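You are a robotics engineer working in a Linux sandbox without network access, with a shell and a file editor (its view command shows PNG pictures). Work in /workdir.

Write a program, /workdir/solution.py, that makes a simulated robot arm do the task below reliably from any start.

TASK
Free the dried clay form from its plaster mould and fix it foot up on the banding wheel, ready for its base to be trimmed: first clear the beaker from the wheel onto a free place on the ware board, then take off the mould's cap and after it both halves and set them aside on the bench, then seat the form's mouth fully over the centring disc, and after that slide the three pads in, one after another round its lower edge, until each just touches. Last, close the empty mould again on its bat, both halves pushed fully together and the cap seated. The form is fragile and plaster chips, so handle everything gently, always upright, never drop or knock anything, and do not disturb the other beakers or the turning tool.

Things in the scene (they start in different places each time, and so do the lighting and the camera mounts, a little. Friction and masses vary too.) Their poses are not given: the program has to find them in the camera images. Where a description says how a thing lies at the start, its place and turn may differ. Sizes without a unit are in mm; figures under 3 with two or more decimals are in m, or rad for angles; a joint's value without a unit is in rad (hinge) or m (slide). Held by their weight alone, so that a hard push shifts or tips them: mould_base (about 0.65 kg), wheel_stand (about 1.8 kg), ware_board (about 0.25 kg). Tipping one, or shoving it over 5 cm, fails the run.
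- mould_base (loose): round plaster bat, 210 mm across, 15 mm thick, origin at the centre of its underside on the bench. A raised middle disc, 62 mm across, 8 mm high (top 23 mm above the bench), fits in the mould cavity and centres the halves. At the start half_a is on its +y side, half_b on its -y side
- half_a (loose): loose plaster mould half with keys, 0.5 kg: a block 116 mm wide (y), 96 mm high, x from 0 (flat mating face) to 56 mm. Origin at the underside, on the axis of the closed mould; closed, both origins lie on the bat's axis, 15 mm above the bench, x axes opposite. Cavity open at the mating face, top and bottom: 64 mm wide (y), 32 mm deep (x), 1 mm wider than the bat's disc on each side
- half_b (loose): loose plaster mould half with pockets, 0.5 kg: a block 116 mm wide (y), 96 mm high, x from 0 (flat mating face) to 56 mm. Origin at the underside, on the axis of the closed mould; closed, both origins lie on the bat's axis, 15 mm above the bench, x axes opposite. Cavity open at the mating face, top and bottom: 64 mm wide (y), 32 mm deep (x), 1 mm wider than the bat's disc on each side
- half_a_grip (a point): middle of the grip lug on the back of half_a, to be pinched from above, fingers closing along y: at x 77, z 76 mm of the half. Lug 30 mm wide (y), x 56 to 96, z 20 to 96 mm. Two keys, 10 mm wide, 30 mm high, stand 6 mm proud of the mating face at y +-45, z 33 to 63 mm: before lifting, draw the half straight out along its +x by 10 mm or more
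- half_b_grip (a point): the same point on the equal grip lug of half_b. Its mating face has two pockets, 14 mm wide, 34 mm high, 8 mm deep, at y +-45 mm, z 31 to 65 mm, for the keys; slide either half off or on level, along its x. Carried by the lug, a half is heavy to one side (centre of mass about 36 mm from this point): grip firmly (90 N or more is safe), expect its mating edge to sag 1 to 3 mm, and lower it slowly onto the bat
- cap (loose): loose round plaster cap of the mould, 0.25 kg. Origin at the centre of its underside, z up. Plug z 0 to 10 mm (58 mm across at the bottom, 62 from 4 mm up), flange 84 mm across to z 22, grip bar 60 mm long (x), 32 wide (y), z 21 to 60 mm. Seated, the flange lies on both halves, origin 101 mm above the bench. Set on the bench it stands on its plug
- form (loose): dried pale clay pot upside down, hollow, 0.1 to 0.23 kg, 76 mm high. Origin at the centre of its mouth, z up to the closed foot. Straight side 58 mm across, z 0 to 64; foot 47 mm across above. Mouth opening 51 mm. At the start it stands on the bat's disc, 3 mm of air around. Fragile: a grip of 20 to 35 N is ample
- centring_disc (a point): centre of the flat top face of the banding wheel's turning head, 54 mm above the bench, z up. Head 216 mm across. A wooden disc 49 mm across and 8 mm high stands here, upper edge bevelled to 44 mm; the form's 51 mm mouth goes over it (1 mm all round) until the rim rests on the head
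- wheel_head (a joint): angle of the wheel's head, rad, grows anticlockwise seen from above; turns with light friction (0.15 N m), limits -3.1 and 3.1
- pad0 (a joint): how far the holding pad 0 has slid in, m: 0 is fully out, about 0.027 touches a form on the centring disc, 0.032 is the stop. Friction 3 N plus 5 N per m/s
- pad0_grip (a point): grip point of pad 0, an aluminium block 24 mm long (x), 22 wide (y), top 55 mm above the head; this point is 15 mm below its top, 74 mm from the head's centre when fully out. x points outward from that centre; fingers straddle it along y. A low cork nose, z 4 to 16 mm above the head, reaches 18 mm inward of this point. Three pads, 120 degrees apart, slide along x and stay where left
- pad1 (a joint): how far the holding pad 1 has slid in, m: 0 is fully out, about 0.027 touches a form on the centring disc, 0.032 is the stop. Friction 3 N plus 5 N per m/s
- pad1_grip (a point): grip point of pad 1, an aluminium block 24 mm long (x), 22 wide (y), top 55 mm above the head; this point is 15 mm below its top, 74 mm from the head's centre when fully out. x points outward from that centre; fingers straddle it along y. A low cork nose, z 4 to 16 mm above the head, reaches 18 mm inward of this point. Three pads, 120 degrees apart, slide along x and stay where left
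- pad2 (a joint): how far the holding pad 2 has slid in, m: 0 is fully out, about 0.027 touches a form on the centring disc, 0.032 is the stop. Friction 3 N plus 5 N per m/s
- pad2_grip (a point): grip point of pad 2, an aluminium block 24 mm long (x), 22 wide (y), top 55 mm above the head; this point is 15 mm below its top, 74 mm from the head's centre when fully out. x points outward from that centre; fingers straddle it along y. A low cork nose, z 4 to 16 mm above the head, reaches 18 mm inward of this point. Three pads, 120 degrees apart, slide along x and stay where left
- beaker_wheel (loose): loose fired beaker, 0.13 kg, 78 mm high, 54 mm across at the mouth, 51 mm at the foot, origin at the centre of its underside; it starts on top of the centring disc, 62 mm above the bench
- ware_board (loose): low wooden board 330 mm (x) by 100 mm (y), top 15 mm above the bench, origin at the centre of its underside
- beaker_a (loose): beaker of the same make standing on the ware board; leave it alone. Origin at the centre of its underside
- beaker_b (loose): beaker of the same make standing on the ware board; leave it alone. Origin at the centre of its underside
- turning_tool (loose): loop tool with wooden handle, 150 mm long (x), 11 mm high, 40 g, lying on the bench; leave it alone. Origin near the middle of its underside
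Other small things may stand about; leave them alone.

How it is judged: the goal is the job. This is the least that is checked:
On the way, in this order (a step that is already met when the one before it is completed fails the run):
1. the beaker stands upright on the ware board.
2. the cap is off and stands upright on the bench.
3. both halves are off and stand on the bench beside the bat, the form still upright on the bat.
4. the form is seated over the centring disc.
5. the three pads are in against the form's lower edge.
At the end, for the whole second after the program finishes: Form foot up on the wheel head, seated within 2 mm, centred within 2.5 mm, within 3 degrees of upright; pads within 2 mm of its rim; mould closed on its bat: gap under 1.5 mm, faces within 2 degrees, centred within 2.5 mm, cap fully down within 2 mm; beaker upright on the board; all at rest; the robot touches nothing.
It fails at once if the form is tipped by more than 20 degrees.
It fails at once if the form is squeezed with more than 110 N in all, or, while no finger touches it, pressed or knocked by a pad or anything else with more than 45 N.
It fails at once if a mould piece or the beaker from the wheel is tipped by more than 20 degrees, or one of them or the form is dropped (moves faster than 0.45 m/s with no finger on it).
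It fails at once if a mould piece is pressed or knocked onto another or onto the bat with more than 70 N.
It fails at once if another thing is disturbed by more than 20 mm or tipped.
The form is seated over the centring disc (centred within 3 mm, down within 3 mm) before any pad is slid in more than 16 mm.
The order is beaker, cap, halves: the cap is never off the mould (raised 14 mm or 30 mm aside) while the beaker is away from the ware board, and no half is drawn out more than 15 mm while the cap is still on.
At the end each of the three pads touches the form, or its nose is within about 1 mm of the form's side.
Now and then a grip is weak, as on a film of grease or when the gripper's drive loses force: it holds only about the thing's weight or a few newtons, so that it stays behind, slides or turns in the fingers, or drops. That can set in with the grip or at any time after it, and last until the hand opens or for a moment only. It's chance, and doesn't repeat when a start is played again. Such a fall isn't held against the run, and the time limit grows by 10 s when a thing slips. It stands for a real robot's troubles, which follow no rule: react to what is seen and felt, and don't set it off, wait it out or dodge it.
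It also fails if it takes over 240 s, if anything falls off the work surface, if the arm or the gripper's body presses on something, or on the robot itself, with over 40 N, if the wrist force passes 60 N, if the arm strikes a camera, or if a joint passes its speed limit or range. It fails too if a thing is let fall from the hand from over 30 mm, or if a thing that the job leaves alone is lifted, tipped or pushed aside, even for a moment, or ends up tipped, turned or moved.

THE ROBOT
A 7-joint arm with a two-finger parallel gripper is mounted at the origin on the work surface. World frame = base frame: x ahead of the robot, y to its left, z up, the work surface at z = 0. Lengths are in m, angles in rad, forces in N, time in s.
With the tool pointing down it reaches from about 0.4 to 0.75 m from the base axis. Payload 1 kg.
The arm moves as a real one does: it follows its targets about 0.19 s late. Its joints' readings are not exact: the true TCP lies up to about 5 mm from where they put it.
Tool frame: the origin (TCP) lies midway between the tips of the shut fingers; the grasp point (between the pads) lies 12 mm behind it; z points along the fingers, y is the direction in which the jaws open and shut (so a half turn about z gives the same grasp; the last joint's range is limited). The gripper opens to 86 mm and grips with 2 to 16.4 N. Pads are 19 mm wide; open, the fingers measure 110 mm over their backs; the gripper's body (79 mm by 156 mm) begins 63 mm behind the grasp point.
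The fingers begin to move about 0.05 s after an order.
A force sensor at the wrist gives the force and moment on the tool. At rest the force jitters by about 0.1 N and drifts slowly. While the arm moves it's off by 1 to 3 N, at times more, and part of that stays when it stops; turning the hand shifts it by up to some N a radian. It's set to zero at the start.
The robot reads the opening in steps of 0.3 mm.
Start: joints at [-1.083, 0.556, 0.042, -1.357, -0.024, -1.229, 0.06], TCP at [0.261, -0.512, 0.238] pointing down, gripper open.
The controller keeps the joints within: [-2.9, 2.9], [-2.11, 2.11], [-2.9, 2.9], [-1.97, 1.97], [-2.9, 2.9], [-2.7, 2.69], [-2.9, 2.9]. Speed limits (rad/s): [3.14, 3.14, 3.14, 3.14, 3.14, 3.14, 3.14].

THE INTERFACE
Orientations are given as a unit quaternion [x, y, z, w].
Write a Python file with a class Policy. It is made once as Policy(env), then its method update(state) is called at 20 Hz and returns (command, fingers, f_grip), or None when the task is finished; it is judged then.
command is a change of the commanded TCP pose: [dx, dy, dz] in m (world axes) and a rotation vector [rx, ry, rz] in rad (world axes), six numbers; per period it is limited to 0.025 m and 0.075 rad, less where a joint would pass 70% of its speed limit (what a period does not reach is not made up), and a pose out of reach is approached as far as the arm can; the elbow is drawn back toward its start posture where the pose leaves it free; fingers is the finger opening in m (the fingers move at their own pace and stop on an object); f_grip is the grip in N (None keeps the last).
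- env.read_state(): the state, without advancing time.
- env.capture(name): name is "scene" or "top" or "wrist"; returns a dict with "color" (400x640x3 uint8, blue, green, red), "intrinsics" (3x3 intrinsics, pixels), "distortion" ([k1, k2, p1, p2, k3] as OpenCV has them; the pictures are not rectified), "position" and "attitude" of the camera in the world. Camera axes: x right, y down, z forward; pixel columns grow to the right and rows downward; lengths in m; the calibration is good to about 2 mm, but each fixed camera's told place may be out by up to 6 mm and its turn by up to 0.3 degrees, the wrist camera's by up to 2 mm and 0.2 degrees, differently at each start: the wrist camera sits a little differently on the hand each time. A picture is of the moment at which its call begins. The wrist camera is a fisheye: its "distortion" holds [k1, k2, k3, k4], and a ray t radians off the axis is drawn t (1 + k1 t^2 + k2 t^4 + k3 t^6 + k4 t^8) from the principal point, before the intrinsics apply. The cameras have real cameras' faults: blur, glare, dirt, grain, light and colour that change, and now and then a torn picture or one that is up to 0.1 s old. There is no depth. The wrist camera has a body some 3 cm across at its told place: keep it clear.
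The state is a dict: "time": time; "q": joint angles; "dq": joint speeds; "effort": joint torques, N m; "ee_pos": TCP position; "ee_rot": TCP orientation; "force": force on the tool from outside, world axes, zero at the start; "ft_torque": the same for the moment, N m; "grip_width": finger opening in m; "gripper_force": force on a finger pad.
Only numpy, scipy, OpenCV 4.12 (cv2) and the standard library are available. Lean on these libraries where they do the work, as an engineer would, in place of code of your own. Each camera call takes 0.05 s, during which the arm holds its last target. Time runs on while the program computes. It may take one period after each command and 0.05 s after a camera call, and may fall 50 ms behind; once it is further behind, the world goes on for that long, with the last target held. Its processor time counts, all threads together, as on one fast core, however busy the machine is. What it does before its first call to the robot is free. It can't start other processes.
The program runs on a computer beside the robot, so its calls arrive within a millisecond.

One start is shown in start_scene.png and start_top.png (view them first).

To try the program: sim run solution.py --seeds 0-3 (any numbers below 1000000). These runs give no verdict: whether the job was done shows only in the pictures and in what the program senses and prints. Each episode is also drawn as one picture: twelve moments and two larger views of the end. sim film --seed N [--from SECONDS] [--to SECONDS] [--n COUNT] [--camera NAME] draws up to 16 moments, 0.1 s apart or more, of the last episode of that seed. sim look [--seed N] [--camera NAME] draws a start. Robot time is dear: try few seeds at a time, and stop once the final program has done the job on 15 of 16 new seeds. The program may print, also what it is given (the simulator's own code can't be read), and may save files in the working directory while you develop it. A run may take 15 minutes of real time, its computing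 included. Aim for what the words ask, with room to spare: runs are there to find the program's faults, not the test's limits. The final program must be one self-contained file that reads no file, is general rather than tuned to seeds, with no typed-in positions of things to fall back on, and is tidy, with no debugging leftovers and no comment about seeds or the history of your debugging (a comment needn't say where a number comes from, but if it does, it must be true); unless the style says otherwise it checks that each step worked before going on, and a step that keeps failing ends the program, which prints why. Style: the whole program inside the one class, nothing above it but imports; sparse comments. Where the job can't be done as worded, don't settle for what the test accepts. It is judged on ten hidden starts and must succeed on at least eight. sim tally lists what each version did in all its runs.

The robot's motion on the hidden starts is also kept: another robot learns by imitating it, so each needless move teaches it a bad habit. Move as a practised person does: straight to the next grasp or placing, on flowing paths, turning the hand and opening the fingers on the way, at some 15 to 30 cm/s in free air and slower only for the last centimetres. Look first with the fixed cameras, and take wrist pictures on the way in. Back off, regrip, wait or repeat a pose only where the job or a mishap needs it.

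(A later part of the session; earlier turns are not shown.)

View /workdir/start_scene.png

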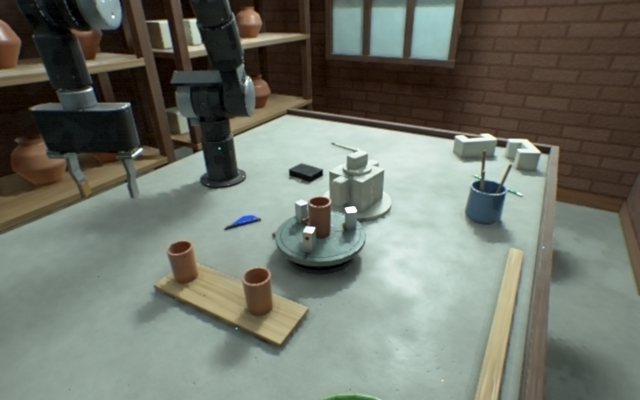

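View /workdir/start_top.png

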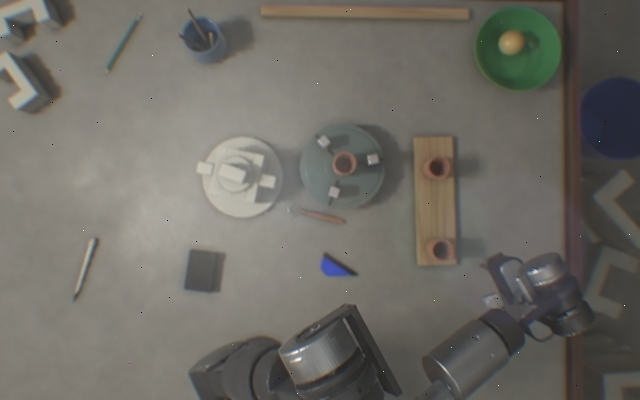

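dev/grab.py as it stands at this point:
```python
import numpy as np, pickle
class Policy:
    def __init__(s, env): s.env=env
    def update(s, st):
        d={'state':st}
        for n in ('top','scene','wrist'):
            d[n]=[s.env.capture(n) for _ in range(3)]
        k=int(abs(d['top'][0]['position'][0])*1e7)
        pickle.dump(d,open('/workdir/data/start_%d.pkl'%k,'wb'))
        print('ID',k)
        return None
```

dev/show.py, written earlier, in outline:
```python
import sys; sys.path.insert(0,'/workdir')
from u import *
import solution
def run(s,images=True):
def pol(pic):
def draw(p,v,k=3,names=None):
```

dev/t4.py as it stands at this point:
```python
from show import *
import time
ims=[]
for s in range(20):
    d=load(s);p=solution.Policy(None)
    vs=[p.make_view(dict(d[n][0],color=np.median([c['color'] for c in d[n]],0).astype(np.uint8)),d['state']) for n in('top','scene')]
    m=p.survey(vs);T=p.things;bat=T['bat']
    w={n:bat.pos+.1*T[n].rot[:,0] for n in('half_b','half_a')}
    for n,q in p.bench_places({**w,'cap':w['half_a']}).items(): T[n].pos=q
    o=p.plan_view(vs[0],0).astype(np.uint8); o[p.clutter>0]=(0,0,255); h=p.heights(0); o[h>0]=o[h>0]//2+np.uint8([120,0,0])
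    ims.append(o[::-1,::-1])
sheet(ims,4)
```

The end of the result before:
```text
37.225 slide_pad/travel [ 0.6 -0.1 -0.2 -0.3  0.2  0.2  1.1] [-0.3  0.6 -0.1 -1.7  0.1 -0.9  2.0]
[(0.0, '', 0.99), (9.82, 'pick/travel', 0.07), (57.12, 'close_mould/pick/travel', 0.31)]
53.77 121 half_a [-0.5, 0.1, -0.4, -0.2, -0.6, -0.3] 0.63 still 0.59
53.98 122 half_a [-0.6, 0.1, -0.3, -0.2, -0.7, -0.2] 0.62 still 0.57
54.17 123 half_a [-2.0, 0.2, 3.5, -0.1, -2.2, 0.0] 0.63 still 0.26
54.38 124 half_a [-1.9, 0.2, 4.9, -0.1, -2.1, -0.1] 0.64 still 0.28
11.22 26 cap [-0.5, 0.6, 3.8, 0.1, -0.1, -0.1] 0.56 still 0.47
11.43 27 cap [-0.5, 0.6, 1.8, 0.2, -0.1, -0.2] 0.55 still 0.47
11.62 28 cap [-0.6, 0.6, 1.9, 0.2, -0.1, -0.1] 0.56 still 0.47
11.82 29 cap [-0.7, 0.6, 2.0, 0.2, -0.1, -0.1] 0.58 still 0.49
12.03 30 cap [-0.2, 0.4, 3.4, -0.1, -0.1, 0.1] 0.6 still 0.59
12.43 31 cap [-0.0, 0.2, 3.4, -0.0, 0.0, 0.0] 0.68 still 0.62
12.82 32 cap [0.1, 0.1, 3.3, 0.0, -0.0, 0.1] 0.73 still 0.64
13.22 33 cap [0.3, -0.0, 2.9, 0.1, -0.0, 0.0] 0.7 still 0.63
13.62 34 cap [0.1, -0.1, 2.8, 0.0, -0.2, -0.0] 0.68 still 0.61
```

```bash
cd /workdir; rm -f data/r[0-6].pkl* data/r9.pkl* data/r1[0-9].pkl*; sim run dev/grab.py --seeds 300-329 > dev/o.txt; python3 - <<'P'
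import re,os
for b in re.split(r'(?m)^(?=seed \d+:)',open('/workdir/dev/o.txt').read()):
    m=re.match(r'seed (\d+):.*?ID (\d+)',b,re.S)
    if m: os.rename(f'/workdir/data/start_{m[2]}.pkl',f'/workdir/data/s{m[1]}.pkl')
P
cd dev; export OPENBLAS_NUM_THREADS=1; cat > t11.py <<'E'
from show import *
ims=[]
for s in range(300,330):
    d=load(s);p=solution.Policy(None)
    vs=[p.make_view(dict(d[n][0],color=np.median([c['color'] for c in d[n]],0).astype(np.uint8)),d['state']) for n in('top','scene')]
    m=p.survey(vs);T=p.things;bat=T['bat'];b=T['board']
    sh=[min(p.fit(vs[0],*p.split([n]),p.level_cov(.01,.01,0,.02),.009).share for n in g) for g in(p.PADS,p.HALVES,('cap',),('beaker_a','beaker_b','board'))]
    ims.append(draw(p,vs[0],2)[160:600,320:1060])
    w={n:bat.pos+.1*T[n].rot[:,0] for n in('half_b','half_a')}
    sp=p.bench_places({**w,'cap':w['half_a']})
    q=b.pos+b.rot@p.board_place(); o=[]
    T['cap'].pos=sp['cap']; p.add('form','form',bat.pos+.023*p.UP); p.state=dict(grip_width=.03)
    def go(n,a,b,entry):
        t=T[n]; y=p.nearest_yaw(p.heading(t.rot),t.pos,near=-1.5); t.pos=a; s0=p.grasp_pose(n,y); t.pos=b; s1=p.grasp_pose(n,y)
        R_=p.attitude(s1); p.held=solution.Record(name=n,pos=(t.pos-s1[:3])@R_,rot=R_.T@t.rot)
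        top,bg,ln=p.plan_path(s0,s1,.03,entry,False); o.append('%s%3.0f/%3.0f'%(n[-1],(top-.042)*1e3,np.linalg.norm(a-b)*1e3))
    c=bat.pos+.015*p.UP
    for n in('half_a','half_b'): go(n,c+.043*T[n].rot[:,0]+.006*p.UP,sp[n]+.005*p.UP,.012); T[n].pos=sp[n]
    print(s,m,np.array(sh)*100,'r%.0f gap%.0f'%(np.hypot(*q[:2])*1e3,min(np.linalg.norm(q-T[n].pos) for n in('beaker_a','beaker_b'))*1e3),*o,'wheel %.0f bat %.0f'%(np.hypot(*T['head'].pos[:2])*1e3,np.hypot(*bat.pos[:2])*1e3))
ims=[cv2.resize(i,None,fx=.55,fy=.55,interpolation=cv2.INTER_AREA) for i in ims]
sheet(ims,5)
E
python3 t11.py
```

View /workdir/pics/a.png

```text
300 [] [59.6 51.7 54.1 52.1] r741 gap94 a 23/ 90 b 23/214 wheel 582 bat 526
301 [] [47.0 47.5 45.0 45.1] r605 gap91 a 23/ 90 b 23/178 wheel 572 bat 585
302 [] [65.6 53.5 56.5 45.1] r715 gap97 a 23/ 89 b107/266 wheel 590 bat 601
303 [] [54.2 54.4 55.1 50.3] r655 gap85 a 23/ 83 b 85/224 wheel 485 bat 490
304 [] [54.5 40.8 44.2 46.2] r754 gap90 a 23/ 90 b 23/162 wheel 588 bat 539
305 [] [48.1 48.3 49.1 49.5] r655 gap93 a 23/ 90 b 23/165 wheel 596 bat 522
306 [] [56.8 43.3 54.5 51.3] r648 gap76 a 23/ 83 b 23/153 wheel 594 bat 497
307 [] [54.2 49.3 58.8 51.4] r653 gap95 a 23/ 88 b 23/177 wheel 539 bat 527
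308 [] [45.0 50.9 54.0 53.3] r770 gap92 a 23/ 85 b 23/157 wheel 601 bat 529
309 [] [54.0 38.8 47.2 55.1] r731 gap112 a 23/ 84 b 23/184 wheel 612 bat 557
310 [] [62.8 39.9 49.9 49.3] r772 gap89 a 23/ 85 b 48/202 wheel 587 bat 582
311 [] [44.5 43.4 57.1 52.0] r624 gap93 a 23/ 92 b 23/157 wheel 614 bat 564
312 [] [58.9 54.7 56.4 54.6] r760 gap92 a 23/ 86 b 23/238 wheel 575 bat 541
313 [] [63.5 43.9 48.2 42.9] r627 gap82 a 23/ 87 b 23/171 wheel 610 bat 514
314 [] [44.8 51.2 53.8 53.1] r584 gap92 a 23/ 90 b 23/133 wheel 567 bat 539
315 [] [46.8 48.7 56.0 53.4] r689 gap92 a 23/ 85 b 23/179 wheel 585 bat 520
316 [] [48.7 47.8 57.5 50.3] r735 gap95 a 23/ 88 b 62/240 wheel 546 bat 527
317 [] [60.6 44.3 51.1 55.1] r677 gap94 a 23/ 88 b117/339 wheel 597 bat 593
318 [] [57.1 52.4 57.6 52.9] r577 gap81 a 23/ 85 b 23/205 wheel 602 bat 597
319 [] [46.3 41.4 57.1 52.7] r741 gap91 a 23/ 85 b 23/160 wheel 525 bat 497
320 [] [53.2 46.9 51.5 53.1] r734 gap92 a 23/ 90 b 23/144 wheel 572 bat 627
321 [] [48.2 40.7 46.0 53.9] r739 gap90 a 23/ 89 b107/269 wheel 599 bat 604
322 [] [54.0 39.8 59.7 50.1] r621 gap78 a 23/ 92 b 95/185 wheel 549 bat 488
323 [] [54.1 55.4 57.4 55.2] r703 gap92 a 23/ 88 b 62/198 wheel 557 bat 572
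324 [] [54.1 47.1 58.7 50.7] r713 gap120 a 23/ 91 b 96/212 wheel 585 bat 519
325 [] [51.6 52.4 57.8 46.1] r800 gap90 a 23/ 89 b107/274 wheel 576 bat 577
326 [] [49.2 57.2 56.5 52.1] r651 gap110 a 23/ 85 b 23/118 wheel 546 bat 483
327 [] [55.1 39.6 53.7 48.4] r688 gap102 a 23/ 85 b 23/174 wheel 590 bat 506
328 [] [49.7 56.1 56.6 49.7] r730 gap81 a 23/ 88 b 23/223 wheel 556 bat 584
329 [] [57.8 50.6 52.1 48.7] r743 gap89 a 23/ 84 b 48/228 wheel 546 bat 504
```

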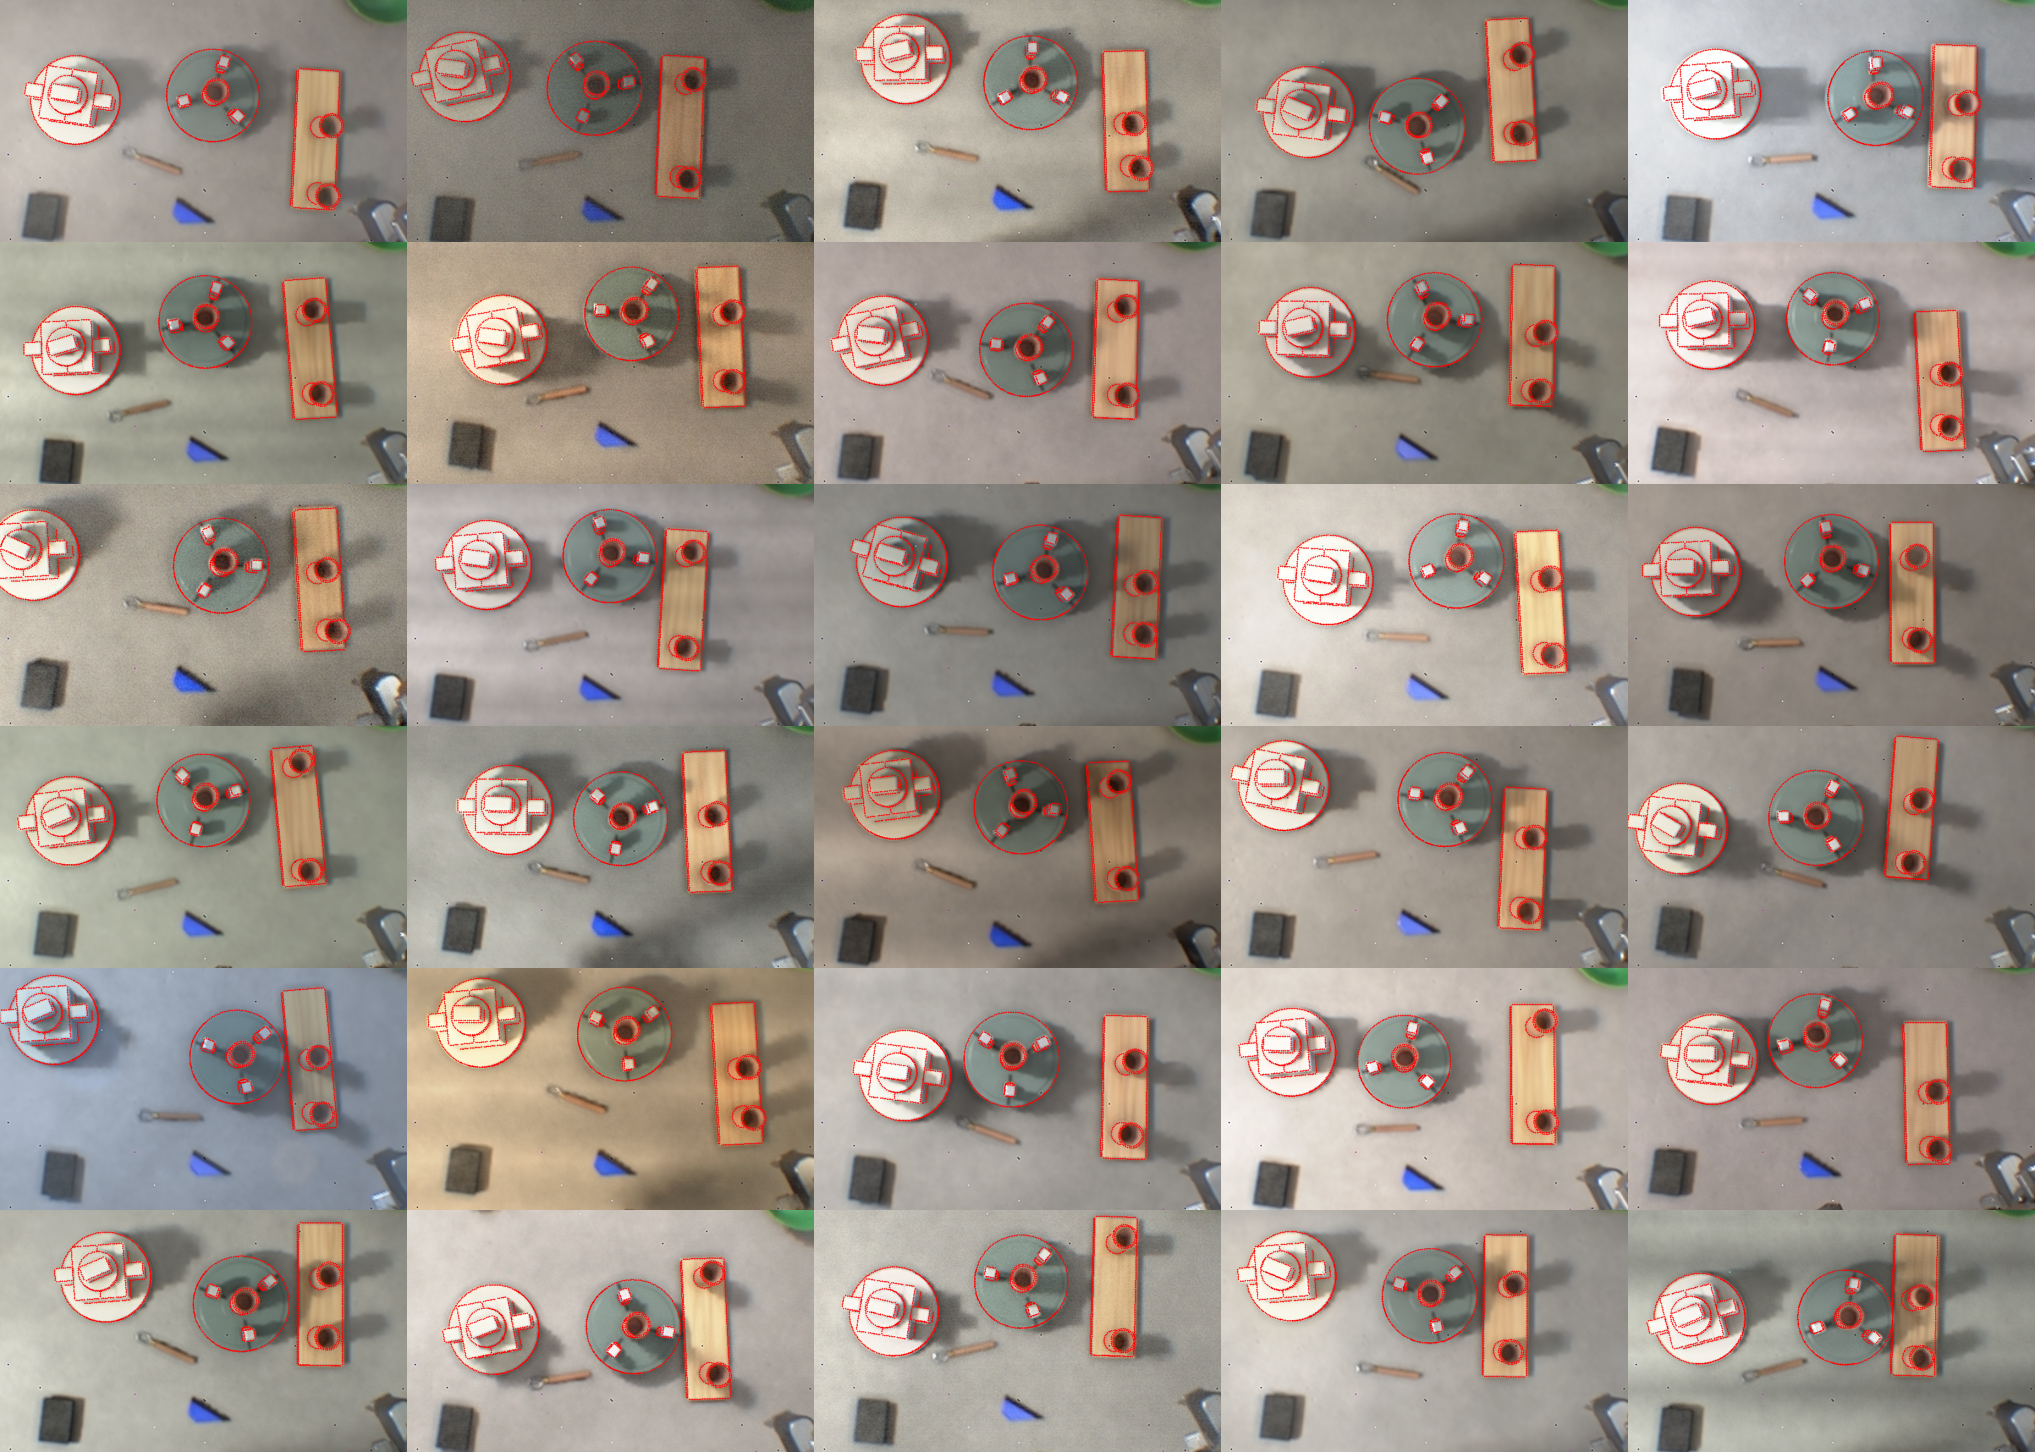

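```bash
cd /workdir/dev; export OPENBLAS_NUM_THREADS=1; sed -i 's/^for s in range(20):/for s in map(int,sys.argv[1:]):/; s/ims.append(o\[::-1,::-1\])/rr=np.linalg.norm(p.cells,axis=2); o[(abs(rr-.75)<.002)|(abs(rr-.47)<.002)]=(0,255,0); o=cv2.resize(o[::-1,::-1][:,40:330],None,fx=1.6,fy=1.6); cv2.putText(o,str(s),(5,25),0,.8,(0,0,0),2); ims.append(o)/' t4.py; python3 t4.py 302 303 316 317 321 322 323 324 325 10 310 329; sed -n 553,580p ../solution.py
```

View /workdir/pics/a.png

```text
        """For each thing a free place on the bench near its wish, with room for the hand."""
        taken, plan, chosen = self.widen(self.clutter, 0.018), self.heights(0.02), {}
        plan[self.widen(self.clutter, 0.024) > 0.02] = 0.3
        for name, wish in wishes.items():
            thing = self.things[name]
            x, z, width = self.GRASPS[thing.model.shape]
            rot = self.turn(self.heading(thing.rot))
            body, grasp = thing.model.edges[::5, :3] @ rot.T, rot @ (x, 0, z)
            hand = self.hand_points(width + 0.024) @ (rot * (1, -1, -1)).T + grasp
            places = self.cells[::3, ::3].reshape(-1, 2)
            reach = np.linalg.norm(places + grasp[:2], axis=1)
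            inside = (places[:, 0] > 0.27) & (np.abs(places[:, 1]) < 0.5)
            places = places[inside & (reach > 0.47) & (reach < 0.75)]
            places = places[np.linalg.norm(places - wish[:2], axis=1).argsort()]
            for batch in np.array_split(places, len(places) // 200):
                under, around = (self.cell_of(batch[:, None] + p[:, :2]) for p in (body, hand))
                good = ~(taken[under] + plan[under]).any(1) & (plan[around] < hand[:, 2] - 0.008).all(1)
                if good.any():
                    break
            else:
                raise self.Failure(f"no free place on the bench for {name}")
            chosen[name] = np.r_[batch[good.argmax()], 0]
            room = np.zeros_like(plan)
            self.paint(room, np.vstack([body, hand[hand[:, 2] < 0.09]]) + chosen[name], body[:, 2].max())
            plan = np.maximum(plan, self.widen(room, 0.018))
        return chosen

    def board_place(self):
```

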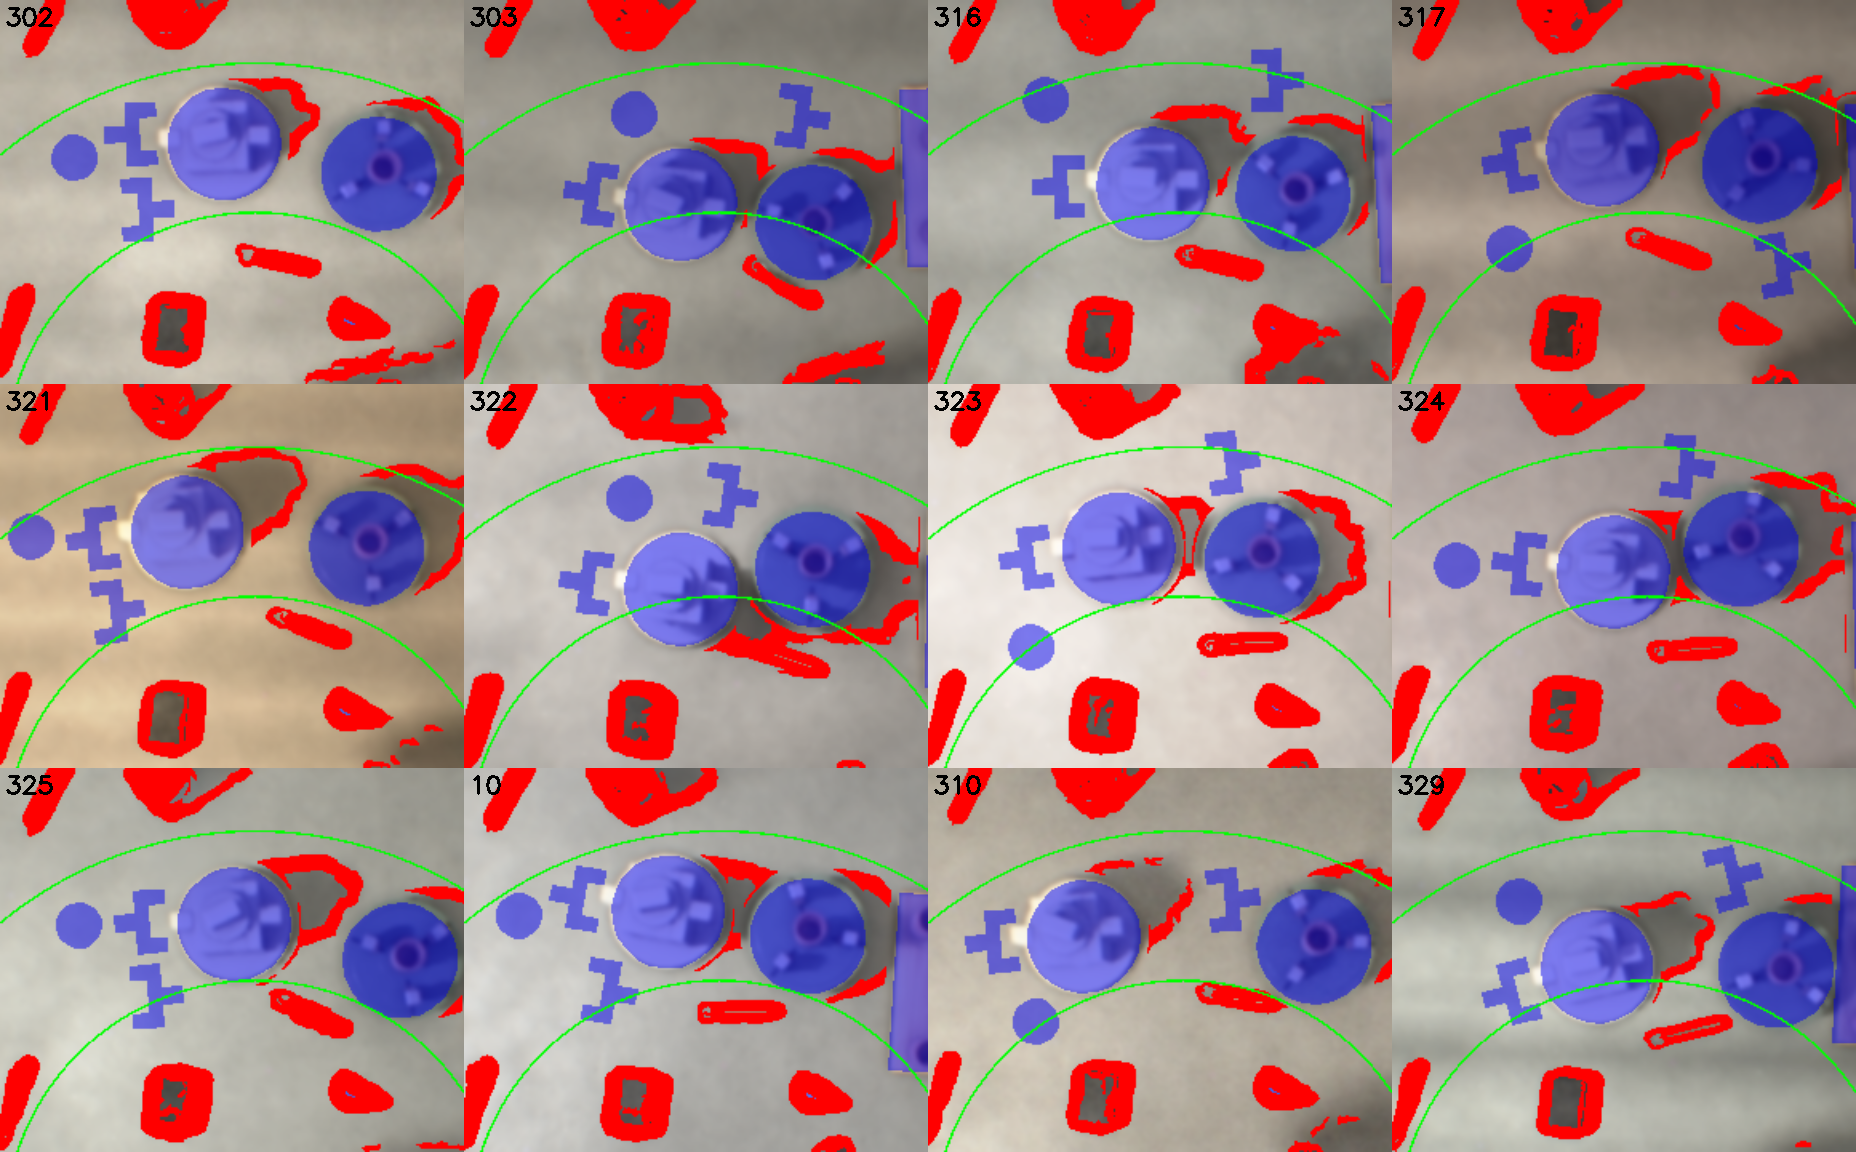

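```bash
cd /workdir/dev; export OPENBLAS_NUM_THREADS=1; cat > t12.py <<'E'
from show import *
out=[];S={}
for s in [*range(20),*range(300,330)]:
    d=load(s);p=solution.Policy(None)
    vs=[p.make_view(dict(d[n][0],color=np.median([c['color'] for c in d[n]],0).astype(np.uint8)),d['state']) for n in('top','scene')]
    p.survey(vs);T=p.things;h=T['half_b'];w=T['head'].pos
    S[s]={n:(t.model.shape,t.pos,t.rot,t.base) for n,t in T.items()}
    cl=[min(np.linalg.norm((h.pos+h.rot@(.096+dd,y,0)-w)[:2]) for y in(-.015,0,.015))*1e3-108 for dd in(.028,.043)]
    out.append((round(cl[1]),round(cl[0]),s,round(np.linalg.norm((w-h.pos)[:2])*1e3)))
pickle.dump(S,open('../data/surveys.pkl','wb'))
print(sorted(out)[:14])
print('bat',np.ptp([S[s]['bat'][1] for s in S],0)*1e3,np.min([S[s]['bat'][1] for s in S],0)*1e3,'wheel',np.max([S[s]['head'][1] for s in S],0)*1e3,np.min([S[s]['head'][1] for s in S],0)*1e3)
E
python3 t12.py
```

```text
[(0, 13, 324, 243), (4, 19, 303, 251), (5, 18, 322, 249), (5, 20, 17, 252), (16, 31, 316, 264), (19, 34, 10, 266), (23, 37, 323, 270), (41, 56, 308, 289), (41, 56, 311, 288), (43, 58, 309, 290), (48, 63, 8, 295), (50, 64, 302, 296), (51, 65, 317, 296), (52, 66, 313, 298)]
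bat [136.6 152.4   0.0] [472.1  33.4  -0.0] wheel [ 593.5 -148.2   54.0] [ 451.4 -286.4   54.0]
```

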